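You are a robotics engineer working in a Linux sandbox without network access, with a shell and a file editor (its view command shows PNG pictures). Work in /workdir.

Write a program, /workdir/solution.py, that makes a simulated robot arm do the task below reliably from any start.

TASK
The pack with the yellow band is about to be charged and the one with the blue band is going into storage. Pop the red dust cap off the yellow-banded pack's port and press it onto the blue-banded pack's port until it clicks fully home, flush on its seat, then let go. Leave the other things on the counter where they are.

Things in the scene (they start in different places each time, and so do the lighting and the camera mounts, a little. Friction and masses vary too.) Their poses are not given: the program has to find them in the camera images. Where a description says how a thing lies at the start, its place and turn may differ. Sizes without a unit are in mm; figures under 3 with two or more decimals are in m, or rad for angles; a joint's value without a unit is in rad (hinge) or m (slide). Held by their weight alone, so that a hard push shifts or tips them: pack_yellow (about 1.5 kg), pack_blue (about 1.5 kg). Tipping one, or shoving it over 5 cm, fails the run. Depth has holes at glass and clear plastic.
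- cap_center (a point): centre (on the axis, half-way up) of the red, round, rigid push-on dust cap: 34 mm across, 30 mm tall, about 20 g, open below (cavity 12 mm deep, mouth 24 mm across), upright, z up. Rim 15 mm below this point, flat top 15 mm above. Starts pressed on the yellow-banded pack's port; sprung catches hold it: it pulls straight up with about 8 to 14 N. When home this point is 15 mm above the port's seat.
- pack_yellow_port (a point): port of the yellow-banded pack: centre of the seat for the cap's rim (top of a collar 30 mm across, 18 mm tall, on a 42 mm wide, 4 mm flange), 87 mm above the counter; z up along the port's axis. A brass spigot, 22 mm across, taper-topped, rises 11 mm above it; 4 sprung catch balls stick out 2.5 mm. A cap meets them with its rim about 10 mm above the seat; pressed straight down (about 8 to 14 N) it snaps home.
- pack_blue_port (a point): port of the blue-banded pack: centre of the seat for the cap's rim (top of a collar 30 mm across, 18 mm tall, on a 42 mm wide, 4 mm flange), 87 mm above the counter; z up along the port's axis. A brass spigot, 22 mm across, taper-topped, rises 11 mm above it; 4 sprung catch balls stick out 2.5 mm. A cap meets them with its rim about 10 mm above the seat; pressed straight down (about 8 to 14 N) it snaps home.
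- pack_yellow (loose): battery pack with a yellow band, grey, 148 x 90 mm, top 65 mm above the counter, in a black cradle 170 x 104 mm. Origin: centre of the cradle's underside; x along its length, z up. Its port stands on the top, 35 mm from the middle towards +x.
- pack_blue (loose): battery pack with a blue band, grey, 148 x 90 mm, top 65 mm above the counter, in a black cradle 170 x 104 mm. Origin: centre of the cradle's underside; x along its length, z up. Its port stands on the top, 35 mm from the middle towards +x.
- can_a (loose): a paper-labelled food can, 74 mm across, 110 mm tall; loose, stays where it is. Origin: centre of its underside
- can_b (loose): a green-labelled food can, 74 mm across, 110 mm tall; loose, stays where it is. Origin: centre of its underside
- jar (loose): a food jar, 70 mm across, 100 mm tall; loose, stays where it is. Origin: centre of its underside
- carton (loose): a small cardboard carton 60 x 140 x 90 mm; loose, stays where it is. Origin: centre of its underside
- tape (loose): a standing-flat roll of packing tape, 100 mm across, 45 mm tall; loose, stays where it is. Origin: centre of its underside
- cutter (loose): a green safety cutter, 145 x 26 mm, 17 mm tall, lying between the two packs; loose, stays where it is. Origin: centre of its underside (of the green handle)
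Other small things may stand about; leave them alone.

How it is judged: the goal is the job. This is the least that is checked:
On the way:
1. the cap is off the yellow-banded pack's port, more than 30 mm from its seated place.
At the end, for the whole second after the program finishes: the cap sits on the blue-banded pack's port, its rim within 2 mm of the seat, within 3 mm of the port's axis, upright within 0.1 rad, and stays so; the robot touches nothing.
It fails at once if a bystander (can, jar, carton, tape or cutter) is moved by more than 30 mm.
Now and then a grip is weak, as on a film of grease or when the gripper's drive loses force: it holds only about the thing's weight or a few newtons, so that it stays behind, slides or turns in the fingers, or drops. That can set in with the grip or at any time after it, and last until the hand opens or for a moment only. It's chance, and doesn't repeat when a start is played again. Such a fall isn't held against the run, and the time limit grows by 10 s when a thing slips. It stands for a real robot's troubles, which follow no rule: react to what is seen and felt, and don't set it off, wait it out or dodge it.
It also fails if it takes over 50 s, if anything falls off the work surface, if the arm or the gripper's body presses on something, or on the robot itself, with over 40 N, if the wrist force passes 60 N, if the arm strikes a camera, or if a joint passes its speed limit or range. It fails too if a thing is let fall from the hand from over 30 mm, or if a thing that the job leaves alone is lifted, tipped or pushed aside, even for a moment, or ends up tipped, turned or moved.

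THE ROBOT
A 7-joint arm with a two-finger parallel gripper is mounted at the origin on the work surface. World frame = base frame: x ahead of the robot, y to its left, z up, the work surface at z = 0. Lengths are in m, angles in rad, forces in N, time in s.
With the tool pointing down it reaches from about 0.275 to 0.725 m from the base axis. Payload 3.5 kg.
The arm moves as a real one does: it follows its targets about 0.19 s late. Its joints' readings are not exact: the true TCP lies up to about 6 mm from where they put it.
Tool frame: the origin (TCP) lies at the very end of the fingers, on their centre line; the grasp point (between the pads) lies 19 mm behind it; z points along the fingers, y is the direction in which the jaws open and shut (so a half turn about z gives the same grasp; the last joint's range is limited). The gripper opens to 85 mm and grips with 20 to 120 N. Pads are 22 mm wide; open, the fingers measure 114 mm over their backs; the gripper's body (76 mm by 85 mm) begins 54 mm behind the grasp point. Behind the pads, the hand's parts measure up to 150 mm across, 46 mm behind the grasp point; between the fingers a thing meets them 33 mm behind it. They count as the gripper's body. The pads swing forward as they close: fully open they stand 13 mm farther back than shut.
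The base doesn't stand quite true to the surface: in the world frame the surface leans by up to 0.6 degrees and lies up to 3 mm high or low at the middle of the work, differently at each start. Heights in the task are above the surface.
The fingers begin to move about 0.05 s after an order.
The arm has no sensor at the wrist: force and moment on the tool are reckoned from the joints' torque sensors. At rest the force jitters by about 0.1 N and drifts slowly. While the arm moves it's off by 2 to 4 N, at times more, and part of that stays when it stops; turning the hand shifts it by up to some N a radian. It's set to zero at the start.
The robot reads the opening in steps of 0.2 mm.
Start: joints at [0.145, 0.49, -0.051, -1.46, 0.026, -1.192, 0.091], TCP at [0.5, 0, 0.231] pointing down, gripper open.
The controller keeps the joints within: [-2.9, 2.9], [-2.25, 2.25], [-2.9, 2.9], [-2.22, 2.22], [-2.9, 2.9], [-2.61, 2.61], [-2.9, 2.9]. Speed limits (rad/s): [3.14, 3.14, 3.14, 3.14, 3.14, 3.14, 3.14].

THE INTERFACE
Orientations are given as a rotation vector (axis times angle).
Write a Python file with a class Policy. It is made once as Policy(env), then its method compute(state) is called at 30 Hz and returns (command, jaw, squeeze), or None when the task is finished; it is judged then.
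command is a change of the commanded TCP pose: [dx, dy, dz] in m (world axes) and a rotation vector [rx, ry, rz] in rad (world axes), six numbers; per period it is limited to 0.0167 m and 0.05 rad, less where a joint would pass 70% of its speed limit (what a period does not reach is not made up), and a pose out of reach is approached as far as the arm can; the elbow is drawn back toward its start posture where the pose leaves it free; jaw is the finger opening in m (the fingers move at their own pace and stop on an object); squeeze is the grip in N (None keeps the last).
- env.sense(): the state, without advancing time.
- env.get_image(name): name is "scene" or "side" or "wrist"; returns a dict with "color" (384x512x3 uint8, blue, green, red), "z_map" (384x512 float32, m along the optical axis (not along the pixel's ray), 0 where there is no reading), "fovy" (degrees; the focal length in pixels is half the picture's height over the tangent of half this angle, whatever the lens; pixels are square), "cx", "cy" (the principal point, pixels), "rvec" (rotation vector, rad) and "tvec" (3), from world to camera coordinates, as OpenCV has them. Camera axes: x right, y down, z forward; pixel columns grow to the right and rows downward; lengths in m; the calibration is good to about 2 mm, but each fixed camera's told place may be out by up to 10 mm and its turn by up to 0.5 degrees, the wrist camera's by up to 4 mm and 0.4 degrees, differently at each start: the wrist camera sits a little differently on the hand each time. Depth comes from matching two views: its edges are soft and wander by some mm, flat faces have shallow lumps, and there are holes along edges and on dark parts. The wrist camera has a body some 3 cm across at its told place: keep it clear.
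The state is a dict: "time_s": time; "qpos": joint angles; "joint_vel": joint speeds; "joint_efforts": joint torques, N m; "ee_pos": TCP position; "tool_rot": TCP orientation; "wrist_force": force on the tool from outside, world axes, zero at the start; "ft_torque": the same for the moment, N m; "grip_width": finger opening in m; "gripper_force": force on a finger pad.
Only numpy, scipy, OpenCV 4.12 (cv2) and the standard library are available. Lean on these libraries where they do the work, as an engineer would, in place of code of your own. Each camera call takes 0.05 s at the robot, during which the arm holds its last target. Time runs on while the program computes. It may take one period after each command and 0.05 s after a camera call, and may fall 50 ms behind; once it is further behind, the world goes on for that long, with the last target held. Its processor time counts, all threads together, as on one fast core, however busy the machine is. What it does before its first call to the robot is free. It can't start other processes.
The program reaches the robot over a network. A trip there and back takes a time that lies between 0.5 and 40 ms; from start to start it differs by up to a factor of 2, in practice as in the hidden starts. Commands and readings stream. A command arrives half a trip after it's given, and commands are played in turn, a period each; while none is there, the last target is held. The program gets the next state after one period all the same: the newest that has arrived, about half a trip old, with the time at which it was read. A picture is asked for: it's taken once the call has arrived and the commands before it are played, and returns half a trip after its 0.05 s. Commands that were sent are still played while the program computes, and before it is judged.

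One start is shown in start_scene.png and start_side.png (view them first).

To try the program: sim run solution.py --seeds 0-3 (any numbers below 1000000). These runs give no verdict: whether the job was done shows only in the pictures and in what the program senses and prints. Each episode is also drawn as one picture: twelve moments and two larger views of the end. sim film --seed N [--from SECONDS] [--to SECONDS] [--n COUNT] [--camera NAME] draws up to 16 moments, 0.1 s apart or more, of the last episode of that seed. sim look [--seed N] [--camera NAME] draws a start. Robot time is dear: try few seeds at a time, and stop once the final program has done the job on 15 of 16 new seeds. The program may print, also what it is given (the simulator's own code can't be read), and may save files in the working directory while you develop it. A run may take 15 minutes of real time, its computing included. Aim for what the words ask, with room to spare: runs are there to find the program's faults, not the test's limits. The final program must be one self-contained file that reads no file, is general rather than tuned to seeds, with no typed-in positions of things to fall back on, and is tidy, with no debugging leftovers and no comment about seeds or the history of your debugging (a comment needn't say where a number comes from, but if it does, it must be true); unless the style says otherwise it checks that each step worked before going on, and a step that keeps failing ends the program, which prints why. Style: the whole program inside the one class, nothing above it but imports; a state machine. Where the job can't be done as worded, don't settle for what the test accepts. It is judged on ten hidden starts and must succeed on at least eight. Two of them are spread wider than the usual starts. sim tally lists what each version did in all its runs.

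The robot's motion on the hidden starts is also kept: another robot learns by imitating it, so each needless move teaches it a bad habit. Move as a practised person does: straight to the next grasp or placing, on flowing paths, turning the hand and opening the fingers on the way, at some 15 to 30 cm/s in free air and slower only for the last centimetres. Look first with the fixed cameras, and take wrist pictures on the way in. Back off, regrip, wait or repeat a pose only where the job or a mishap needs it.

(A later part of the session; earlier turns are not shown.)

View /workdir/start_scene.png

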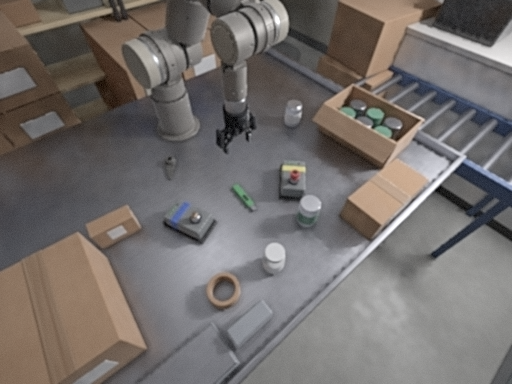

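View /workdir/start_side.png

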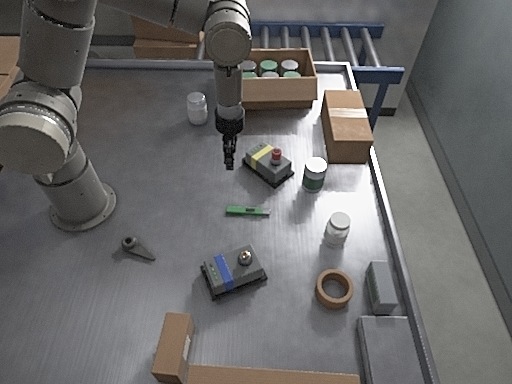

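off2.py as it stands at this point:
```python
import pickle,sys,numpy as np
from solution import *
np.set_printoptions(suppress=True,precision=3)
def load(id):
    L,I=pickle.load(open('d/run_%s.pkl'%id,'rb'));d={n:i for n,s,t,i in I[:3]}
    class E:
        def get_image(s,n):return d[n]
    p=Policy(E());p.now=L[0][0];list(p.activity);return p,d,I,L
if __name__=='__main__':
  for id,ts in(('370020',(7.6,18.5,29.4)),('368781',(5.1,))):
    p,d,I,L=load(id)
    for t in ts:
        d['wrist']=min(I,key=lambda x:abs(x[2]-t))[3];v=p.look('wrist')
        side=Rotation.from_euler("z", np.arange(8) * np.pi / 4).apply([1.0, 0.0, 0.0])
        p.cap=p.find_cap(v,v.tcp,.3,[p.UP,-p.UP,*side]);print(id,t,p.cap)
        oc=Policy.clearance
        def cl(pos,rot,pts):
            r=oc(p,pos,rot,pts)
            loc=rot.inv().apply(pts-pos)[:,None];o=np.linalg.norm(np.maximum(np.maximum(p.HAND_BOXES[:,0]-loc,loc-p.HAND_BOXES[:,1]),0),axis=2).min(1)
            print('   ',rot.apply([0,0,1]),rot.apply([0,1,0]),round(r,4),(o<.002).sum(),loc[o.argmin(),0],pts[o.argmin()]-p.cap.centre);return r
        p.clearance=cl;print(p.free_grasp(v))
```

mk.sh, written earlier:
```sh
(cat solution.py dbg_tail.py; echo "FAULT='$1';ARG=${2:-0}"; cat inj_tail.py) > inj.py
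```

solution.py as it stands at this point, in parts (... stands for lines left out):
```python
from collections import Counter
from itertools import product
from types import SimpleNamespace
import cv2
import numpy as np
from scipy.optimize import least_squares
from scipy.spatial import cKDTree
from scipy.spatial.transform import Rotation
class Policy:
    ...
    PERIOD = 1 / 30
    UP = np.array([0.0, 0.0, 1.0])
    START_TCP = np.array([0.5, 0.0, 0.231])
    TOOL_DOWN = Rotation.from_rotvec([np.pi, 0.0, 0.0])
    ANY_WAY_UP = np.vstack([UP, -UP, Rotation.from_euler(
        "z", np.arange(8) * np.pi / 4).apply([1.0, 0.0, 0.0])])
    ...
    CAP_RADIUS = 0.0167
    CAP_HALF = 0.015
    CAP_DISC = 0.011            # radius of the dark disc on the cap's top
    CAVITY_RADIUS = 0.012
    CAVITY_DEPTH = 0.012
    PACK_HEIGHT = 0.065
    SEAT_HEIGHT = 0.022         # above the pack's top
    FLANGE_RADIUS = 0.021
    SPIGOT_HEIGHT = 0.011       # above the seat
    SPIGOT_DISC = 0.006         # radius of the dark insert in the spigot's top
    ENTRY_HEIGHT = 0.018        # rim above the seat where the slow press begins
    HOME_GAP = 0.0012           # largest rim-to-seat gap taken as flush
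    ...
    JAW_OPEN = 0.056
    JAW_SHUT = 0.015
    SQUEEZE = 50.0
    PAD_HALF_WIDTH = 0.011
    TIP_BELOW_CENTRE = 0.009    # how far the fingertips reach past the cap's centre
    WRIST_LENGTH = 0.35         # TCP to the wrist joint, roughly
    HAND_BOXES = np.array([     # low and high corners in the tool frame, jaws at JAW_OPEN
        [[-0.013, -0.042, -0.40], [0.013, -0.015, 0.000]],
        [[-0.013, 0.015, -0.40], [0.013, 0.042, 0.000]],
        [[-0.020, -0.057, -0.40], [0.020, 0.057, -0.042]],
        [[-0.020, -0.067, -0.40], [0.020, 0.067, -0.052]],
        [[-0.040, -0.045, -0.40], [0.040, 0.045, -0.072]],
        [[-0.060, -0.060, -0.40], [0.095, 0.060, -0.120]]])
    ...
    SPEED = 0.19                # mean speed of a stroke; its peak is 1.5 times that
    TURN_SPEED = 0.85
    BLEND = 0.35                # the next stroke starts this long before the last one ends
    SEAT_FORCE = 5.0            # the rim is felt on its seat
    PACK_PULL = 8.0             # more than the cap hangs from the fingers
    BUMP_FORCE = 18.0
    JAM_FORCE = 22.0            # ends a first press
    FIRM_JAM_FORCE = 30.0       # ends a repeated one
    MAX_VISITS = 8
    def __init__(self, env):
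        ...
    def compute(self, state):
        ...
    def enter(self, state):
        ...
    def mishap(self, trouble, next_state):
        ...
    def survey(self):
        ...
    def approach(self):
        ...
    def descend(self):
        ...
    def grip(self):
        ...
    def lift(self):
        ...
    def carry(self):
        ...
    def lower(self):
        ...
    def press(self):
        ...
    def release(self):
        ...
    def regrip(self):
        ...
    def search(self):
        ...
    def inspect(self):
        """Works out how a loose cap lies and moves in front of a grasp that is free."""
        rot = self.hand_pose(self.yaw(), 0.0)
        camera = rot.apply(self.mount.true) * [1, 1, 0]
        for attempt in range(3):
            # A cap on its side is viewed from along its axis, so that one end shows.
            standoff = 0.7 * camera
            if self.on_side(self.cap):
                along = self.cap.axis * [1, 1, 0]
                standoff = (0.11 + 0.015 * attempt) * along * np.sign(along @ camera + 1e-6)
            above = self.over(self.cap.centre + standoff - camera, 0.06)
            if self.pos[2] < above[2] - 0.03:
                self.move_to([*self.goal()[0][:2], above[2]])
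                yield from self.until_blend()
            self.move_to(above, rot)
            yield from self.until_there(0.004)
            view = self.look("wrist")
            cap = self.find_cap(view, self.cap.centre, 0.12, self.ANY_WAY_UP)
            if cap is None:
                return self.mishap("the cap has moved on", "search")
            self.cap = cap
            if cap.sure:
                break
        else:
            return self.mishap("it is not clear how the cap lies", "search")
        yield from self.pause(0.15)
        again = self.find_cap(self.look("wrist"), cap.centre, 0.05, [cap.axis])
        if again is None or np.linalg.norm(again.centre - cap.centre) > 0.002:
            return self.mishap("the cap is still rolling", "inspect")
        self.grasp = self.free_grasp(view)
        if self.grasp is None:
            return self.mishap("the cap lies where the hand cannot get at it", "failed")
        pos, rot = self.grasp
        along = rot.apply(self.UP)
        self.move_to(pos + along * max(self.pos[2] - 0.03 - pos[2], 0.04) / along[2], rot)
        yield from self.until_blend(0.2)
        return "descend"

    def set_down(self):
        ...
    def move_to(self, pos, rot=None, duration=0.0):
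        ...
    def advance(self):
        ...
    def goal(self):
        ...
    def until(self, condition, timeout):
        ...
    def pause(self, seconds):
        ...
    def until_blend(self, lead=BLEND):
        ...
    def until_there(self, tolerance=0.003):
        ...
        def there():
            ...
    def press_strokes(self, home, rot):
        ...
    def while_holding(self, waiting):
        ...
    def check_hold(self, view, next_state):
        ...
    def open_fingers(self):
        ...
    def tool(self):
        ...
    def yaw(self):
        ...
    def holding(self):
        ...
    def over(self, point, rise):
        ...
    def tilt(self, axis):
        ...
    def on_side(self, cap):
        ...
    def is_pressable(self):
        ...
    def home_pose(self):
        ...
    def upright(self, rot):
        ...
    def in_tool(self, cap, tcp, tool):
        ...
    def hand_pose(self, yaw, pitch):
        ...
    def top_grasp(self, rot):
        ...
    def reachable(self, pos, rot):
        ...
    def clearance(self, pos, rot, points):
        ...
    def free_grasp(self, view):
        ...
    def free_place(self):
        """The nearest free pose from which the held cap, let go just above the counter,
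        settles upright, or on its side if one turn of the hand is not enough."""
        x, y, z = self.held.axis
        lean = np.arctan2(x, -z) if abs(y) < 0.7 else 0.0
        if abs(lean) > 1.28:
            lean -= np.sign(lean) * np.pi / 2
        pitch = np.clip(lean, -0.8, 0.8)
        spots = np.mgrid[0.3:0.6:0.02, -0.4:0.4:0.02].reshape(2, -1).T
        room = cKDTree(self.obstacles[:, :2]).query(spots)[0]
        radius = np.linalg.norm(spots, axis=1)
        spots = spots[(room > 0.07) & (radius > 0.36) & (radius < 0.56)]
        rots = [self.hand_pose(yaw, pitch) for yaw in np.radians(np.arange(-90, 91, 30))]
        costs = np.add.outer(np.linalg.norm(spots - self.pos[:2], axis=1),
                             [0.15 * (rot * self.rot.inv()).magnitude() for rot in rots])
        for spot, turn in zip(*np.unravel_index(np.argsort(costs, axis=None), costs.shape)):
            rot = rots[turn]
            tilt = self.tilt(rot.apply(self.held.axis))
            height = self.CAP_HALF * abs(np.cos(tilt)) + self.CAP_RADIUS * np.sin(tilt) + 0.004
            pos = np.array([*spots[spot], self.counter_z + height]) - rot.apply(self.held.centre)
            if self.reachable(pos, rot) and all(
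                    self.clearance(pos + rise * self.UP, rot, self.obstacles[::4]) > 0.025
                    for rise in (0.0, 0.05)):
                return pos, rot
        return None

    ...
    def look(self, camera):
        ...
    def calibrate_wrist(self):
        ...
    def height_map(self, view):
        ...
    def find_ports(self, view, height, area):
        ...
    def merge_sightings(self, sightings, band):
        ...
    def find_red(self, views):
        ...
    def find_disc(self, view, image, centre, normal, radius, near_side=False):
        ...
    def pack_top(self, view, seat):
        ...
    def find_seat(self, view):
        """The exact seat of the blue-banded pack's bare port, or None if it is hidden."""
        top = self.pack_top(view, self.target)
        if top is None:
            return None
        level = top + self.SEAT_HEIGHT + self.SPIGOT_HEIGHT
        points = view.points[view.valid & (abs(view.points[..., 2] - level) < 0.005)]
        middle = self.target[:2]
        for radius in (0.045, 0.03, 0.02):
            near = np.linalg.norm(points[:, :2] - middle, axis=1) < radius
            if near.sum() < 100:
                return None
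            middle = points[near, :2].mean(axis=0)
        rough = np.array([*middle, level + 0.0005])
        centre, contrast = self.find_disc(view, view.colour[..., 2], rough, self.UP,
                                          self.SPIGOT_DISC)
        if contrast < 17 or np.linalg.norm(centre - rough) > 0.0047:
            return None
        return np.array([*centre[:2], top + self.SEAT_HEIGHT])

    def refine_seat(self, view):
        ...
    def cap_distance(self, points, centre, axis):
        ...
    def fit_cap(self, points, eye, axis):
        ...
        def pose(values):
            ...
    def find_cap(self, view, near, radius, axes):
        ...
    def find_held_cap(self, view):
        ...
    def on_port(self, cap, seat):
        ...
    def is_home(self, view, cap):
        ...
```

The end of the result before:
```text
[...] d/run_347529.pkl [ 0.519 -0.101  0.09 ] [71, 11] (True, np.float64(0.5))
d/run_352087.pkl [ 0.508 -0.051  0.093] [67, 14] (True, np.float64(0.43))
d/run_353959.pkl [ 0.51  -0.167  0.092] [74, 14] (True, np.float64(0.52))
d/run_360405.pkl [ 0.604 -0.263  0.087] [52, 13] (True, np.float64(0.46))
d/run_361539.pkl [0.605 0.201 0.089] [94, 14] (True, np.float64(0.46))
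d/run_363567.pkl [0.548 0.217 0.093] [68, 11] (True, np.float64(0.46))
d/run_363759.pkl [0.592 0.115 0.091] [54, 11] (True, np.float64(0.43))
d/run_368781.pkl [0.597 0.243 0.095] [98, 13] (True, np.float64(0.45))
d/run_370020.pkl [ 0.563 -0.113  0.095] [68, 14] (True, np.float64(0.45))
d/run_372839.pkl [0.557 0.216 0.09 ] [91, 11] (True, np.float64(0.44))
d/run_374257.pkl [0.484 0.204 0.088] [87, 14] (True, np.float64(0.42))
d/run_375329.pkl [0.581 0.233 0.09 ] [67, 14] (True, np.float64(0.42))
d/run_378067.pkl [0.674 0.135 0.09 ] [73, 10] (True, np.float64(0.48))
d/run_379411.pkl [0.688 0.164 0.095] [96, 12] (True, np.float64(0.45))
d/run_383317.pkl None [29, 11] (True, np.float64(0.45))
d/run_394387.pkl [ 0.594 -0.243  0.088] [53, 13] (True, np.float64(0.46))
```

```bash
cd /workdir; cat > off11.py <<'E'
from off2 import *
import glob
np.set_printoptions(precision=1)
for f in sorted(glob.glob('d/run_*.pkl')):
    p,d,I,L=load(f[6:-4]);o=[]
    rel=[x for x in I if x[1]=='release']
    if not rel:continue
    d['wrist']=rel[-1][3];truth=p.find_cap(p.look('wrist'),p.target,.06,[p.UP]).centre
    od=Policy.find_disc
    def fd(v,im,c,*a,**k):
        o.append((c-truth)[:2]*1e3)
        for im in(v.colour[...,2],v.yellow,v.colour[...,2]+3*v.yellow):
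            r=od(p,v,im,c,*a,**k);o.extend(['|',(r[0]-truth)[:2]*1e3,round(r[1])])
        return r
    p.find_disc=fd
    d['wrist']=[x for x in I if x[1]=='carry'][-1][3];p.find_seat(p.look('wrist'));print(f[6:-4],*o)
E
python3 off11.py
```

```text
322386 [0.5 0.2] | [ 0.4 -1.2] 58 | [ 0.5 -1.2] 5 | [ 0.4 -1.2] 75
324562 [2.3 0.5] | [ 0.4 -1.4] 32 | [ 0.5 -1.4] 3 | [ 0.5 -1.4] 41
336011 [ 0.4 -0.9] | [-0.8 -0. ] 82 | [-0.8 -0. ] 6 | [-0.8 -0. ] 101
337995 [ 1.4 -1.3] | [ 0.5 -0.3] 78 | [ 0.3 -0.6] 5 | [ 0.5 -0.3] 92
339242 [ 0.4 -1.3] | [-0.1 -0.3] 90 | [-0.2 -0.4] 7 | [-0.1 -0.3] 110
340955 [ 0.9 -1.2] | [-0.   0.2] 100 | [ 0.1 -0.4] 5 | [-0.   0.2] 115
344338 [ 1.2 -0.4] | [-0.3 -0.1] 65 | [-0.5 -0.1] 6 | [-0.3 -0.1] 83
346225 [1.2 1.6] | [-0.4 -0.2] 58 | [-0.3 -0.2] 6 | [-0.4 -0.2] 77
346787 [ 1.5 -2. ] | [ 0.2 -0.5] 94 | [ 0.2 -0.9] 6 | [ 0.2 -0.5] 112
347529 [2.3 1.6] | [1.1 0.5] 71 | [1.2 0.8] 6 | [1.1 0.5] 88
352087 [2. 1.] | [-0.1 -0.3] 67 | [ 0.2 -0. ] 5 | [-0.1 -0.3] 81
353959 [2.3 1.8] | [1.1 0.5] 74 | [1.4 0.8] 6 | [1.1 0.5] 92
360405 [1.5 1.3] | [ 0.9 -0.3] 52 | [ 0.9 -0.3] 5 | [ 0.9 -0.3] 66
361539 [-0.2 -1.8] | [-1.  -0.7] 94 | [-1.3 -0.9] 7 | [-1.  -0.9] 115
363567 [ 1.1 -2.1] | [ 0.2 -0.9] 68 | [ 0.5 -1.2] 4 | [ 0.2 -0.9] 81
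363759 [ 0.5 -1.2] | [-1.3  0.3] 54 | [-1.5  0.3] 4 | [-1.3  0.3] 67
368781 [-0.4 -1.6] | [-0.6 -0.4] 98 | [-0.4 -0.9] 7 | [-0.6 -0.4] 117
370020 [-0.1  0.8] | [-0.3 -0.1] 68 | [-0.1 -0.1] 6 | [-0.3 -0.1] 87
372839 [ 0.5 -1.9] | [-0.4 -0.6] 91 | [-0.5 -0.7] 7 | [-0.5 -0.6] 111
375329 [ 0.3 -1.4] | [-0.9 -0.2] 67 | [-0.9 -0.2] 7 | [-0.9 -0.2] 86
378067 [-0.9 -1.7] | [-0.6  0.1] 73 | [-0.8 -0.1] 5 | [-0.6  0.1] 88
379411 [ 0.3 -1.5] | [-0.7 -0.3] 96 | [-0.9 -0.4] 7 | [-0.7 -0.3] 118
383317 [1.1 1.3] | [-0.2 -3.6] 29 | [-0.2 -3.5] 1 | [-0.2 -3.6] 33
394387 [-0.2  2.2] | [0.1 0.2] 53 | [-0.   0.5] 6 | [0.1 0.4] 70
```

```bash
cd /workdir; python3 - <<'E'
s=open('solution.py').read()
def rep(a,b):
    global s
    assert s.count(a)==1,a
    s=s.replace(a,b)
rep('''np.linalg.norm(centre - rough) > 0.0047:
            return None
''','''np.linalg.norm(centre - rough) > 0.006:
            return None
        if contrast < 45:       # blurred by the motion: colour is then no better than depth
            centre = (centre + rough) / 2
''')
rep('"""The exact seat of the blue','"""The seat of the blue')
open('solution.py','w').write(s)
E
cat solution.py dbg_tail.py > dbg.py; sim run dbg.py --seeds 15,1014,1015 | grep -v 'F [dgl]'; sh mk.sh drop 0.75; sim run inj.py --seeds 20-21 | grep -v 'disc 0.0'
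```

```text
seed 15: ran (8.8 s)
  peaks (forces smoothed over 0.04 s; joint_speed as a share of its limit): {'wrist_N': 16.17, 'joint_speed': 0.19}
  printed:
      disc 0.011 5.4 [ 1.2  2.7 -0. ]
      cap approach [493.2 233.1 107.7] [0. 0. 1.] mis 0.47 True True inhand [ -2.9 -90.1  74.1] gap 0.13
      disc 0.006 27.8 [-1.4 -5.   0. ]
      seat [ 469.5 -167.7   88.4] coarse [ 470.  -165.3   92.7] tcp [ 460. -106.  174.]
      cap carry [ 459.5 -105.   181.3] [ 0.005 -0.011  1.   ] mis 0.46 True True inhand [-0.9 -0.6 -7.1] gap None
      disc 0.021 29.8 [0.  1.2 0. ]
      cap lower [ 469.9 -166.5  148.9] [ 0.008 -0.015  1.   ] mis 0.49 True True inhand [-1.1 -0.8 -7.1] gap None
      cap press [ 470.1 -166.7  103.7] [ 0.003 -0.014  1.   ] mis 0.46 True True inhand [-0.8 -0.8 -7.2] gap 0.26
      cap release [ 469.3 -166.6  103.8] [0.002 0.002 1.   ] mis 0.51 True True inhand [-2.3 -0.6 38. ] gap 0.14
    The cap is home on the blue-banded pack's port.
    383317 survey@0.0 approach@0.0 descend@1.1 grip@2.2 lift@2.4 carry@3.0 lower@4.8 press@5.5 release@6.6 done@7.4
      F press [-3.  -1.2 -1.4] [-0.4  1.8 10.5]
seed 1014: ran (7.97 s)
  peaks (forces smoothed over 0.04 s; joint_speed as a share of its limit): {'wrist_N': 11.47, 'joint_speed': 0.18}
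  printed:
      cap approach [ 496.9 -139.4  104.2] [-0.01  -0.011  1.   ] mis 0.52 True True inhand [-4.7 81.3 95. ] gap 0.23
      disc 0.006 35.6 [-1.5  2.9  0. ]
      seat [484.7 202.9  88.2] coarse [494.6 194.3  89.2] tcp [483. 124. 171.]
      cap carry [481.5 124.6 178.8] [-0.013 -0.004  1.   ] mis 0.46 True True inhand [-1.8 -0.5 -8.1] gap None
      disc 0.021 38.9 [ 0.  -0.2  0. ]
      cap lower [485.4 201.7 147.7] [-0.006 -0.004  1.   ] mis 0.43 True True inhand [-2.  -0.4 -8.1] gap None
      cap press [484.7 202.7 103.1] [-0.007 -0.005  1.   ] mis 0.44 True True inhand [-1.9 -0.4 -8.2] gap 0.15
      cap release [484.  203.7 103.2] [ 0.002 -0.004  1.   ] mis 0.49 True True inhand [-3.4 -0.9 37.8] gap 0.14
    The cap is home on the blue-banded pack's port.
    374257 survey@0.0 approach@0.0 descend@0.8 grip@1.8 lift@2.0 carry@2.6 lower@4.0 press@4.7 release@5.7 done@6.6
      F press [-3.1 -0.1 -2.1] [ 0.3  1.4 11.2]
seed 1015: ran (8.63 s)
  peaks (forces smoothed over 0.04 s; joint_speed as a share of its limit): {'wrist_N': 13.29, 'joint_speed': 0.19}
  printed:
      cap approach [ 442.8 -181.6  104.3] [-0.013 -0.008  1.   ] mis 0.47 True True inhand [-25.7  82.1  87.1] gap -0.04
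      disc 0.006 67.8 [-1.  1.  0.]
      seat [548.3 217.1  92.6] coarse [543.9 212.6  89.3] tcp [516. 152. 170.]
      cap carry [517.1 152.6 178.1] [-0.018 -0.003  1.   ] mis 0.42 True True inhand [ 1.5 -0.3 -7.9] gap None
      disc 0.021 21.5 [0.6 0.3 0. ]
      cap lower [546.2 215.  150.4] [-0.011 -0.004  1.   ] mis 0.47 True True inhand [ 1.4 -0.4 -7.9] gap None
      cap press [549.  217.9 107.8] [-0.017 -0.002  1.   ] mis 0.46 True True inhand [ 1.5 -0.2 -7.9] gap 0.16
      cap release [548.2 218.  107.8] [-0.013 -0.013  1.   ] mis 0.49 True True inhand [-0.2 -0.7 37.9] gap 0.12
    The cap is home on the blue-banded pack's port.
    363567 survey@0.0 approach@0.0 descend@1.0 grip@2.0 lift@2.3 carry@2.9 lower@4.7 press@5.3 release@6.4 done@7.3
      F press [-1.8 -3.1 -1.3] [ 0.7 -0.4 10.8]
seed 15 drawn, picture: /workdir/pics/film_83_15.png
seed 1014 drawn, picture: /workdir/pics/film_83_1014.png
seed 1015 drawn, picture: /workdir/pics/film_83_1015.png
3 run
seed 20: ran (47.58 s)
  peaks (forces smoothed over 0.04 s; joint_speed as a share of its limit): {'wrist_N': 15.75, 'joint_speed': 0.56}
  printed:
      cap approach [ 472.  -248.4  107.6] [0.003 0.005 1.   ] mis 0.49 True True inhand [-11.7  68.9  72. ] gap 0.35
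      seat [595.8 103.2  91.4] coarse [600.5  92.7  92.6] tcp [564.  30. 174.]
      cap carry [564.5  30.2 181.7] [0.    0.001 1.   ] mis 0.47 True True inhand [ 0.2 -0.  -8.2] gap None
    5.1 s, lower: the cap slipped out of the fingers
      cap search [613.2 -21.5  19.7] [ 0.009  0.024 -1.   ] mis 0.63 True False inhand [ 19.7 122.5 129.2] gap None
      cap inspect [612.  -19.8  20. ] [ 0.006 -0.002 -1.   ] mis 0.51 True False inhand [ 19.7   0.9 125.5] gap None
      cap inspect [611.8 -18.1  20.1] [ 0.016  0.009 -1.   ] mis 0.49 True False inhand [ 19.5  -2.4 125.7] gap None
      cap inspect [505.8 166.4  20. ] [-0.487 -0.873  0.025] mis 0.55 True False inhand [-27.   -1.  122.9] gap -19.54
      cap inspect [506.  166.6  19.9] [-0.485 -0.874  0.022] mis 0.52 True False inhand [-28.5  -1.  125.1] gap -19.57
      cap inspect [499.7 160.9  19.1] [-0.509 -0.861  0.019] mis 0.54 True False inhand [ 67.7 103.8 127. ] gap -19.49
      cap inspect [499.9 160.8  18.9] [-0.519 -0.854  0.034] mis 0.56 True False inhand [ 68.8 105.3 127. ] gap -19.52
      cap inspect [503.3 184.3  19.9] [-0.532 -0.847  0.021] mis 0.56 True False inhand [-32.8  -3.4 124.7] gap -19.52
      cap inspect [503.3 183.8  19.9] [-0.506 -0.862  0.023] mis 0.55 True False inhand [-33.1  -1.9 125.1] gap -19.52
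      cap inspect [506.2 193.9  17.9] [-0.004 -0.011  1.   ] mis 0.57 True True inhand [ 37.3   3.6 129.5] gap None
      cap inspect [503.5 193.7  17.9] [ 0.01  -0.003  1.   ] mis 0.53 True True inhand [ 34.4   2.5 127.8] gap None
    38.9 s, inspect: the cap is still rolling
      cap inspect [503.6 193.6  18. ] [0.011 0.005 1.   ] mis 0.57 True True inhand [ 22.8  -2.6 127.9] gap None
      cap inspect [503.8 193.6  17.8] [-0.007  0.001  1.   ] mis 0.57 True True inhand [ 21.1  -2.9 127.5] gap None
      seat None coarse [595.8 103.2  91.4] tcp [530. 166. 172.]
      seat [597.6 100.7  91.2] coarse [595.8 103.2  91.4] tcp [585.  90. 172.]
      cap carry [585.2  89.8 180.9] [-0.006  0.012  1.   ] mis 0.48 True True inhand [ 0.1 -0.1 -8.4] gap None
      cap lower [598.2 100.8 149.8] [-0.004  0.002  1.   ] mis 0.45 True True inhand [ 0.2 -0.2 -8.4] gap None
      cap press [598.  100.9 106.9] [-0.009  0.008  1.   ] mis 0.47 True True inhand [ 0.2 -0.1 -8.5] gap 0.66
      cap release [598.4 100.9 106.8] [-0.016  0.009  1.   ] mis 0.48 True True inhand [ 0.3 -1.  36.7] gap 0.55
    The cap is home on the blue-banded pack's port.
    398270 survey@0.0 approach@0.0 descend@1.3 grip@2.3 lift@2.5 carry@3.1 lower@4.7 search@5.1 inspect@5.4 descend@7.9 grip@9.2 lift@9.5 set_down@10.6 inspect@13.9 descend@18.0 grip@19.2 lift@19.5 set_down@20.6 inspect@22.6 descend@25.7 grip@27.0 lift@27.2 set_down@28.3 inspect@30.4 descend@31.6 grip@32.8 lift@33.1 set_down@34.2 inspect@37.3 inspect@38.9 descend@39.8 grip@41.0 lift@41.3 carry@42.4 lower@43.3 press@43.9 release@45.3 done@46.2
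      F descend [-5.7 -4.8 -0.8] [3.1 3.3 9. ]
      F grip [-5.5 -7.4 -0.8] [ 3.1  3.4 26.7]
      F lift [ -5.   -5.4 -10.7] [ 3.1  3.7 18.3]
      F press [-6.9 -4.9  0.5] [-1.4 -2.7 11.1]
seed 21: ran (15.01 s)
  peaks (forces smoothed over 0.04 s; joint_speed as a share of its limit): {'wrist_N': 8.92, 'joint_speed': 0.16}
  printed:
      cap approach [577.6 254.8 107.1] [-0.002  0.009  1.   ] mis 0.52 True True inhand [ 24.4 -80.3  71. ] gap 0.11
      seat [ 619.  -266.5   94.5] coarse [ 616.  -268.8   92.1] tcp [ 598. -221.  173.]
      cap None carry
    5.8 s, carry: the cap slipped out of the fingers
      cap search [658.8 -96.1  20.8] [0.016 0.007 1.   ] mis 0.54 True True inhand [  58.9 -150.2  151.8] gap None
      cap inspect [659.3 -95.4  21.3] [-0.015  0.022  1.   ] mis 0.54 True True inhand [ 22.1  -4.4 124.9] gap None
      cap inspect [659.6 -95.   21.4] [0.003 0.018 1.   ] mis 0.57 True True inhand [ 21.9  -3.8 124.4] gap None
      seat [ 619.2 -266.5   94.6] coarse [ 619.  -266.5   94.5] tcp [ 635. -174.  175.]
      cap carry [ 635.  -174.1  182.7] [-0.001  0.009  1.   ] mis 0.48 True True inhand [ 0.5 -0.1 -7.7] gap None
      cap lower [ 620.1 -264.   153.1] [0.001 0.006 1.   ] mis 0.45 True True inhand [ 0.4 -0.  -7.8] gap None
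      cap press [ 618.6 -267.6  109.5] [-0.     0.008  1.   ] mis 0.50 True True inhand [ 0.4 -0.1 -7.8] gap 0.35
      cap release [ 618.3 -267.2  109.5] [0.007 0.008 1.   ] mis 0.49 True True inhand [-0.8 -0.9 38.3] gap 0.34
    The cap is home on the blue-banded pack's port.
    396326 survey@0.0 approach@0.0 descend@1.3 grip@2.4 lift@2.6 carry@3.2 search@5.8 inspect@6.1 descend@7.7 grip@9.0 lift@9.3 carry@10.4 lower@11.0 press@11.7 release@12.7 done@13.6
      F descend [-0.5 -0.9 -0.9] [2.3 1.5 1.9]
      F grip [0.9 0.1 0.1] [1.2 0.8 1. ]
      F lift [-0.7 -1.9 -9.1] [4.5 1.8 6.9]
      F press [-0.2 -0.5 -1.4] [2.  4.8 9.9]
seed 20 drawn, picture: /workdir/pics/film_85_20.png
seed 21 drawn, picture: /workdir/pics/film_85_21.png
2 run
```

```bash
cd /workdir; python3 - <<'E'
s=open('solution.py').read()
def rep(a,b):
    global s
    assert s.count(a)==1,a
    s=s.replace(a,b)
rep('''        spots = spots[(room > 0.07) & (radius > 0.36) & (radius < 0.56)]
''','''        usable = (room > 0.07) & (radius > 0.36) & (radius < 0.56)
        spots, crowding = spots[usable], np.maximum(0.15 - room[usable], 0.0)
''')
rep("np.linalg.norm(spots - self.pos[:2], axis=1),","np.linalg.norm(spots - self.pos[:2], axis=1) + 6 * crowding,")
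rep('''"""The nearest free pose from which the held cap, let go just above the counter,
        settles''','''"""A pose over open ground from which the held cap, let go just above the counter,
        settles''')
rep("cap.centre) > 0.002:","cap.centre) > 0.003:")
open('solution.py','w').write(s)
E
sh mk.sh drop 0.75; sim run inj.py --seeds 20 | grep -v 'disc 0.0'; sh mk.sh drop 0.4; sim run inj.py --seeds 11 | grep -v 'disc 0.0'
```

```text
seed 20: ran (32.69 s)
  peaks (forces smoothed over 0.04 s; joint_speed as a share of its limit): {'wrist_N': 20.55, 'joint_speed': 0.56}
  printed:
      cap approach [ 472.  -248.4  107.6] [0.003 0.005 1.   ] mis 0.49 True True inhand [-11.7  68.9  72. ] gap 0.35
      seat [595.8 103.2  91.4] coarse [600.5  92.7  92.6] tcp [564.  30. 174.]
      cap carry [564.5  30.2 181.7] [0.    0.001 1.   ] mis 0.47 True True inhand [ 0.2 -0.  -8.2] gap None
    5.1 s, lower: the cap slipped out of the fingers
      cap search [613.2 -21.5  19.7] [ 0.009  0.024 -1.   ] mis 0.63 True False inhand [ 19.7 122.5 129.2] gap None
      cap inspect [612.  -19.8  20. ] [ 0.006 -0.002 -1.   ] mis 0.51 True False inhand [ 19.7   0.9 125.5] gap None
      cap inspect [611.8 -18.1  20.1] [ 0.016  0.009 -1.   ] mis 0.49 True False inhand [ 19.5  -2.4 125.7] gap None
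      cap inspect [368.5 164.2  18.4] [-0.854 -0.52   0.026] mis 0.49 True False inhand [-26.5  -2.1 130.1] gap -19.55
      cap inspect [368.4 164.2  18.4] [-0.855 -0.518  0.024] mis 0.54 True False inhand [-28.3  -2.1 128.3] gap -19.52
      cap inspect [361.1 162.8  16.4] [ 0.016 -0.02   1.   ] mis 0.58 True True inhand [ 23.6  -2.8 132.1] gap None
      cap inspect [362.7 159.8  16.4] [ 0.001 -0.002  1.   ] mis 0.57 True False inhand [ 22.2   0.7 130.6] gap None
    24.0 s, inspect: the cap is still rolling
      cap inspect [364.  161.9  16.4] [-0.019 -0.017  1.   ] mis 0.54 True True inhand [ 25.   -0.3 129.5] gap None
      cap inspect [361.6 162.8  16.3] [-0.005 -0.005  1.   ] mis 0.60 True True inhand [ 22.9  -0.6 129.2] gap None
      seat [596.1 103.6  90.8] coarse [595.8 103.2  91.4] tcp [498. 122. 173.]
      cap carry [496.4 121.3 181.2] [-0.004  0.006  1.   ] mis 0.47 True True inhand [-1.7 -0.2 -8.5] gap None
      cap lower [592.6 103.3 149.5] [-0.002  0.004  1.   ] mis 0.44 True True inhand [-1.8 -0.3 -8.4] gap None
      cap press [596.5 101.6 106.9] [-0.002  0.008  1.   ] mis 0.44 True True inhand [-2.  -0.2 -8.5] gap 0.42
      cap release [596.  102.4 106.8] [-0.002  0.01   1.   ] mis 0.50 True True inhand [-2.8 -1.9 36.2] gap 0.41
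    The cap is home on the blue-banded pack's port.
    398270 survey@0.0 approach@0.0 descend@1.3 grip@2.3 lift@2.5 carry@3.1 lower@4.7 search@5.1 inspect@5.4 descend@7.9 grip@9.2 lift@9.5 set_down@10.6 inspect@14.0 descend@15.9 grip@18.1 lift@18.3 set_down@19.5 inspect@22.5 inspect@24.0 descend@24.8 grip@26.1 lift@26.4 carry@27.5 lower@28.4 press@29.0 release@30.5 done@31.3
      F descend [-5.  -4.5 -0.6] [0.7 1.4 2.2]
      F grip [-5.4 -7.4 -0.2] [-0.4  3.4 27.3]
      F lift [ -3.6  -4.2 -10.7] [ 2.3  3.7 17.5]
      F press [-6.6 -0.6 -1.2] [-1.2  2.  12.3]
seed 20 drawn, picture: /workdir/pics/film_86_20.png
1 run
seed 11: ran (34.48 s)
  peaks (forces smoothed over 0.04 s; joint_speed as a share of its limit): {'wrist_N': 17.49, 'joint_speed': 0.66}
  printed:
      cap approach [630.3 211.4 101.2] [-0.006  0.011  1.   ] mis 0.55 True True inhand [ 46.2 -78.7  79. ] gap 0.1
    3.2 s, lift: the cap slipped out of the fingers
      cap search [629.3 210.9 101.6] [-0.01   0.007  1.   ] mis 0.51 True True inhand [-1.1  0.6 46.5] gap 0.02
    7.2 s, carry: the cap slipped out of the fingers
      cap search [475.3  54.9  12.3] [ 0.019 -0.03  -0.999] mis 0.58 True False inhand [  12.9 -189.5  155.6] gap None
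      cap inspect [474.4  56.5  13.3] [ 0.015 -0.008 -1.   ] mis 0.50 True False inhand [ 21.1  -5.2 126.8] gap None
      cap inspect [474.3  55.6  13.3] [ 0.005 -0.01  -1.   ] mis 0.54 True False inhand [ 21.7  -3.1 126.2] gap None
      cap inspect [369.8  61.7  14.2] [ 0.511 -0.859  0.042] mis 0.46 True False inhand [-4.100e+01  1.000e-01  1.251e+02] gap -19.61
      cap inspect [369.6  62.   14.2] [ 0.5   -0.866  0.027] mis 0.45 True False inhand [-40.7   1.9 125.7] gap -19.64
      cap inspect [356.2  64.8  12.2] [0.    0.018 1.   ] mis 0.52 True True inhand [ 15.6  -3.8 128.2] gap None
      cap inspect [357.4  64.4  12.3] [-0.009  0.001  1.   ] mis 0.57 True True inhand [ 17.9  -2.3 128.3] gap None
      seat [ 422.3 -237.1   85.8] coarse [ 424.2 -241.8   86.2] tcp [ 400. -155.  168.]
      cap carry [ 401.8 -157.4  175.3] [-0.009 -0.002  1.   ] mis 0.46 True True inhand [ 2.9 -0.3 -7.7] gap None
      cap lower [ 421.6 -236.   145.7] [-0.009  0.003  1.   ] mis 0.43 True True inhand [ 2.8 -0.3 -7.6] gap None
      cap press [ 421.1 -236.1  101. ] [-0.006  0.005  1.   ] mis 0.48 True True inhand [ 2.9 -0.3 -7.7] gap 0.05
      cap release [ 421.4 -235.3  101.2] [-0.015 -0.007  1.   ] mis 0.48 True True inhand [ 1.3 -0.8 37.9] gap 0.22
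    The cap is home on the blue-banded pack's port.
    324562 survey@0.0 approach@0.0 descend@1.2 grip@2.3 lift@2.6 search@3.2 descend@3.5 grip@4.5 lift@4.8 carry@5.4 search@7.2 inspect@7.6 descend@9.6 grip@11.0 lift@11.3 set_down@12.3 inspect@16.2 descend@18.4 grip@19.8 lift@20.0 set_down@21.1 inspect@24.5 descend@26.5 grip@27.8 lift@28.1 carry@29.2 lower@30.4 press@31.1 release@32.2 done@33.1
      F descend [-2.6 -2.1 -1. ] [2.7 0.8 3.4]
      F grip [-1.1 -2.1  0.1] [ 2.4 -0.5  2.5]
      F lift [-3.3 -4.4 -9.8] [ 5.6  1.7 13.8]
      F press [-2.5 -1.2 -1.5] [ 2.3  1.9 11.9]
seed 11 drawn, picture: /workdir/pics/film_87_11.png
1 run
```

```bash
cd /workdir; awk 'length>100' solution.py; sim run solution.py --seeds 2000-2007 | grep -v drawn; sim run solution.py --seeds 2008-2015 | grep -v drawn; python3 - <<'E'
import cv2,glob,numpy as np
t=[]
for s in range(2000,2016):
    im=cv2.imread(sorted(glob.glob('/workdir/pics/film_*_%d.png'%s))[-1]);t.append(cv2.resize(im[675:],(640,240)))
t+= [t[0]*0]*2
cv2.imwrite('/workdir/d/a.png',np.vstack([np.hstack(t[k:k+3]) for k in range(0,18,3)]))
E
```

View /workdir/d/a.png

```text
seed 2000: ran (9.17 s)
  peaks (forces smoothed over 0.04 s; joint_speed as a share of its limit): {'wrist_N': 11.85, 'joint_speed': 0.16}
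  printed:
    The cap is home on the blue-banded pack's port.
seed 2001: ran (7.38 s)
  peaks (forces smoothed over 0.04 s; joint_speed as a share of its limit): {'wrist_N': 12.18, 'joint_speed': 0.19}
  printed:
    The cap is home on the blue-banded pack's port.
seed 2002: ran (9.77 s)
  peaks (forces smoothed over 0.04 s; joint_speed as a share of its limit): {'wrist_N': 14.59, 'joint_speed': 0.17}
  printed:
    The cap is home on the blue-banded pack's port.
seed 2003: ran (10.3 s)
  peaks (forces smoothed over 0.04 s; joint_speed as a share of its limit): {'wrist_N': 9.77, 'joint_speed': 0.22}
  printed:
    The cap is home on the blue-banded pack's port.
seed 2004: ran (7.67 s)
  peaks (forces smoothed over 0.04 s; joint_speed as a share of its limit): {'wrist_N': 14.26, 'joint_speed': 0.16}
  printed:
    The cap is home on the blue-banded pack's port.
seed 2005: ran (8.47 s)
  peaks (forces smoothed over 0.04 s; joint_speed as a share of its limit): {'wrist_N': 16.69, 'joint_speed': 0.17}
  printed:
    The cap is home on the blue-banded pack's port.
seed 2006: ran (8.92 s)
  peaks (forces smoothed over 0.04 s; joint_speed as a share of its limit): {'wrist_N': 16.83, 'joint_speed': 0.16}
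  printed:
    The cap is home on the blue-banded pack's port.
seed 2007: ran (8.56 s)
  peaks (forces smoothed over 0.04 s; joint_speed as a share of its limit): {'wrist_N': 14.84, 'joint_speed': 0.18}
  printed:
    The cap is home on the blue-banded pack's port.
8 run
seed 2008: ran (13.46 s)
  peaks (forces smoothed over 0.04 s; joint_speed as a share of its limit): {'wrist_N': 9.32, 'joint_speed': 0.2}
  printed:
    3.3 s, lift: the cap slipped out of the fingers
    5.4 s, lift: the cap slipped out of the fingers
    The cap is home on the blue-banded pack's port.
seed 2009: ran (9.12 s)
  peaks (forces smoothed over 0.04 s; joint_speed as a share of its limit): {'wrist_N': 17.52, 'joint_speed': 0.19}
  printed:
    The cap is home on the blue-banded pack's port.
seed 2010: ran (8.67 s)
  peaks (forces smoothed over 0.04 s; joint_speed as a share of its limit): {'wrist_N': 10.3, 'joint_speed': 0.23}
  printed:
    The cap is home on the blue-banded pack's port.
seed 2011: ran (7.92 s)
  peaks (forces smoothed over 0.04 s; joint_speed as a share of its limit): {'wrist_N': 9.28, 'joint_speed': 0.19}
  printed:
    The cap is home on the blue-banded pack's port.
seed 2012: ran (8.21 s)
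  peaks (forces smoothed over 0.04 s; joint_speed as a share of its limit): {'wrist_N': 12.02, 'joint_speed': 0.24}
  printed:
    The cap is home on the blue-banded pack's port.
seed 2013: ran (10.4 s)
  peaks (forces smoothed over 0.04 s; joint_speed as a share of its limit): {'wrist_N': 14.17, 'joint_speed': 0.2}
  printed:
    The cap is home on the blue-banded pack's port.
seed 2014: ran (8.51 s)
  peaks (forces smoothed over 0.04 s; joint_speed as a share of its limit): {'wrist_N': 9.06, 'joint_speed': 0.23}
  printed:
    The cap is home on the blue-banded pack's port.
seed 2015: ran (8.72 s)
  peaks (forces smoothed over 0.04 s; joint_speed as a share of its limit): {'wrist_N': 8.34, 'joint_speed': 0.18}
  printed:
    The cap is home on the blue-banded pack's port.
8 run
```

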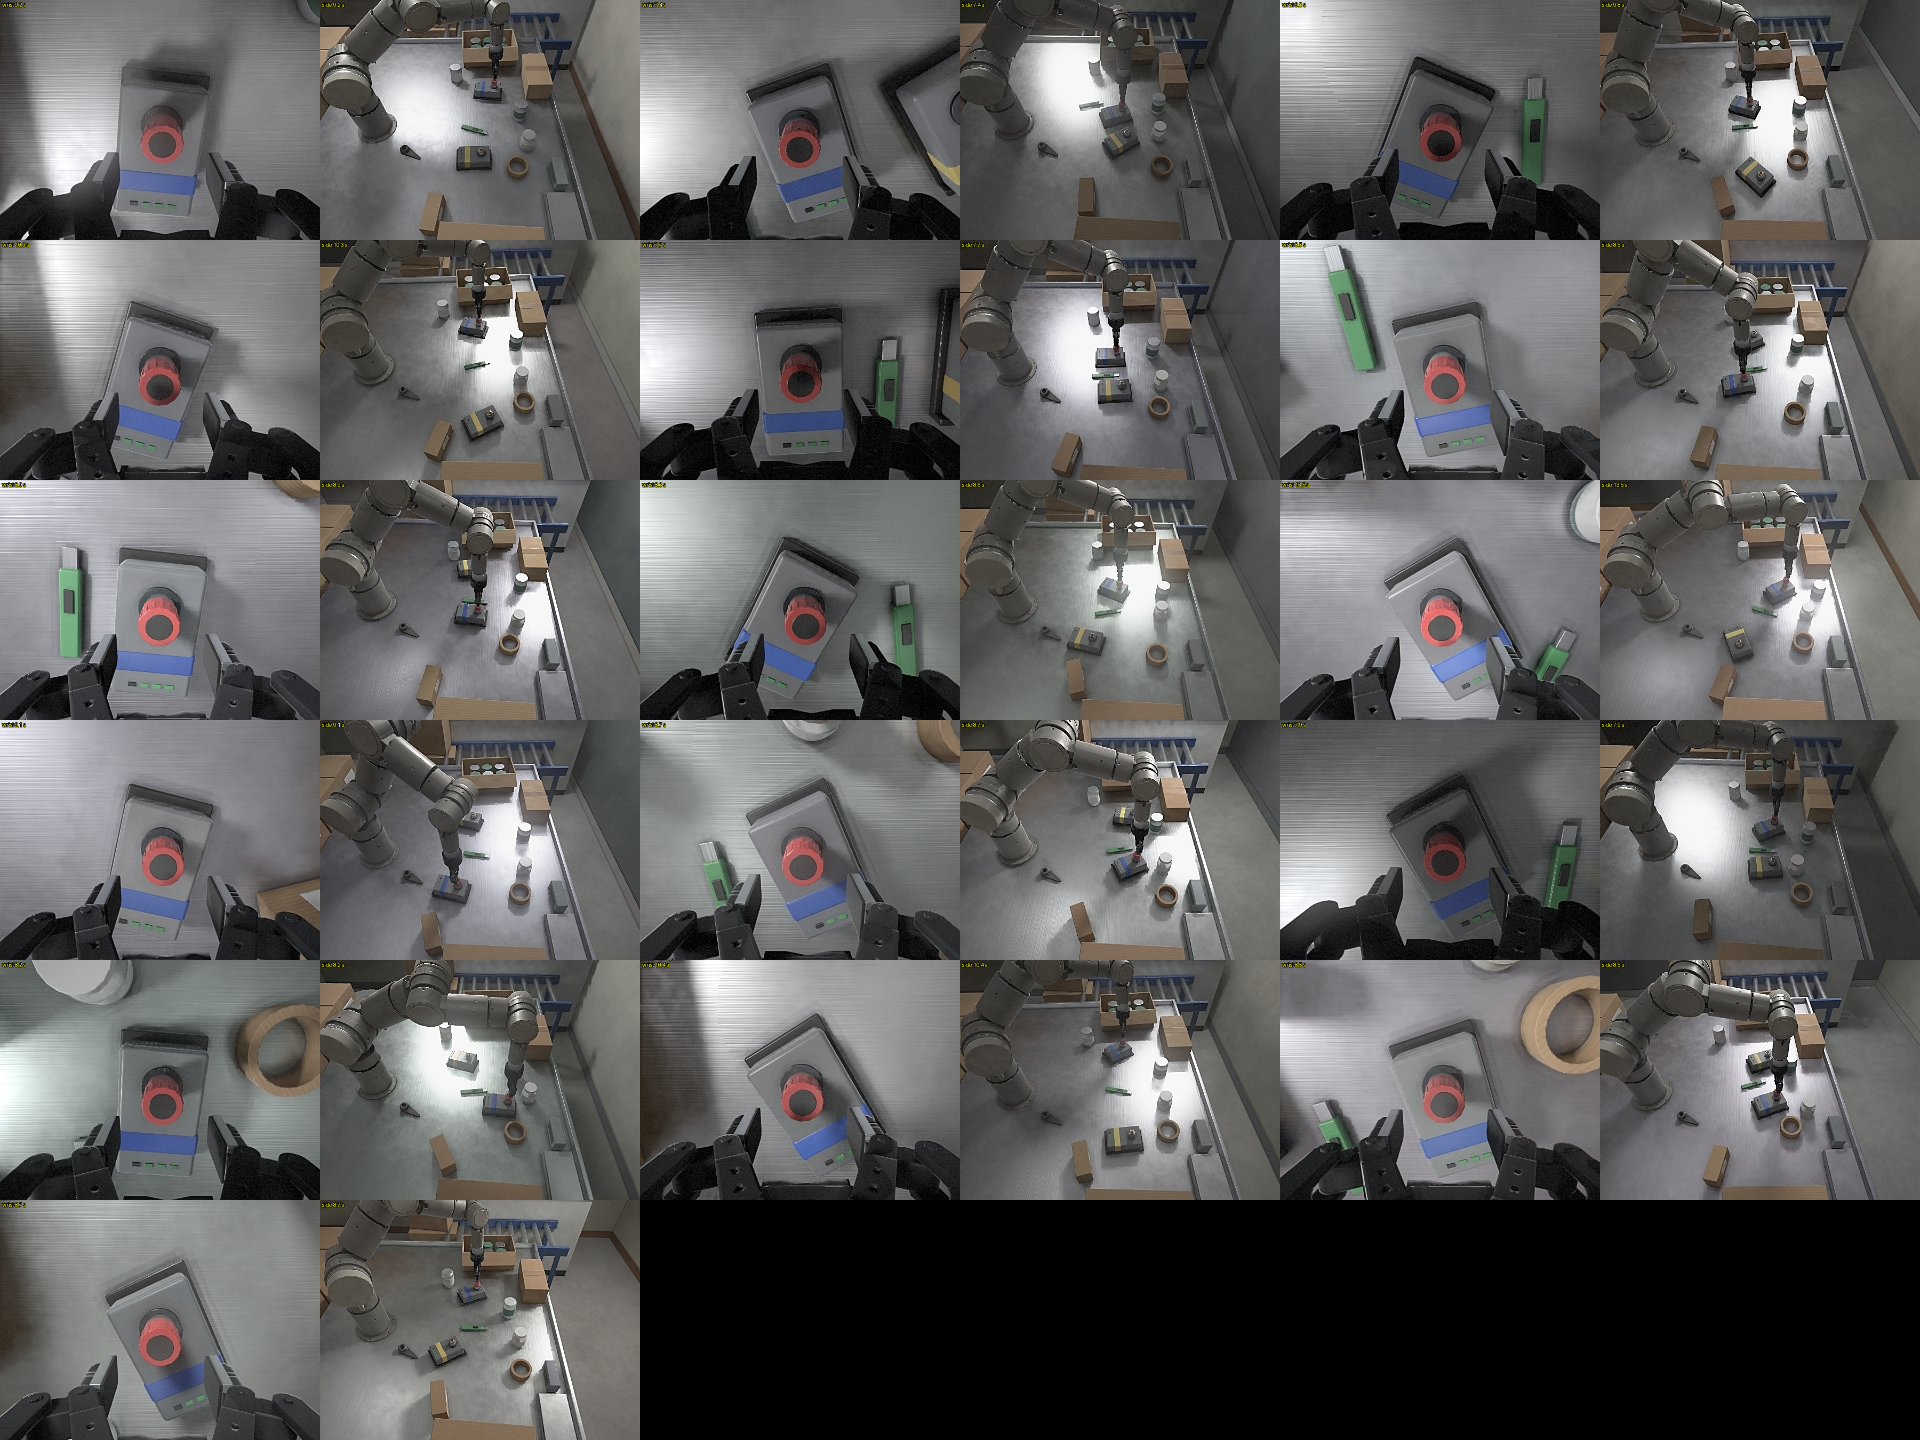

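```bash
cd /workdir; sim tally | tail -25; mkdir -p dev; mv co.py col.py dbg*.py grab.py inj*.py lg.py mk.sh off*.py pl.py probe.py sh*.py v*.py d dev/; rm -rf __pycache__; ls; grep -n -i -E 'seed|open\(|pickle|debug' solution.py; wc -l solution.py
```

```text
versions 1-9: 28 runs
version 10, dbg.py: 4 runs, on seeds 11,13,15-16; peak wrist force 17 N, highest fall 0 mm, largest shift of a thing to be left alone 0 mm
version 11, inj.py: 1 runs, on seeds 17; peak wrist force 16 N, highest fall 0 mm, largest shift of a thing to be left alone 0 mm
version 12, inj.py: 1 runs, on seeds 18; peak wrist force 29 N, highest fall 0 mm, largest shift of a thing to be left alone 0 mm
version 13, grab.py: 24 runs, on seeds 100-123; peak wrist force 0 N, highest fall 0 mm, largest shift of a thing to be left alone 0 mm
version 14, dbg.py: 3 runs, on seeds 106,109,115; peak wrist force 13 N, highest fall 0 mm, largest shift of a thing to be left alone 0 mm
version 15, solution.py: 16 runs, on seeds 1000-1015; peak wrist force 38 N, highest fall 0 mm, largest shift of a thing to be left alone 0 mm
version 16, dbg.py: 3 runs, on seeds 1001,1014-1015; peak wrist force 13 N, highest fall 0 mm, largest shift of a thing to be left alone 0 mm
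version 17, dbg.py: 3 runs, on seeds 15,1014-1015; peak wrist force 16 N, highest fall 0 mm, largest shift of a thing to be left alone 0 mm
version 18, inj.py: 2 runs, on seeds 20-21; peak wrist force 16 N, highest fall 78 mm, largest shift of a thing to be left alone 0 mm
version 19, inj.py: 1 runs, on seeds 20; peak wrist force 21 N, highest fall 78 mm, largest shift of a thing to be left alone 0 mm
version 20, inj.py: 1 runs, on seeds 11; peak wrist force 18 N, highest fall 138 mm, largest shift of a thing to be left alone 0 mm
version 21, solution.py as it stands: 16 runs, on seeds 2000-2015; peak wrist force 18 N, highest fall 0 mm, largest shift of a thing to be left alone 0 mm
dev
pics
solution.py
start_scene.png
start_side.png
848 solution.py
```

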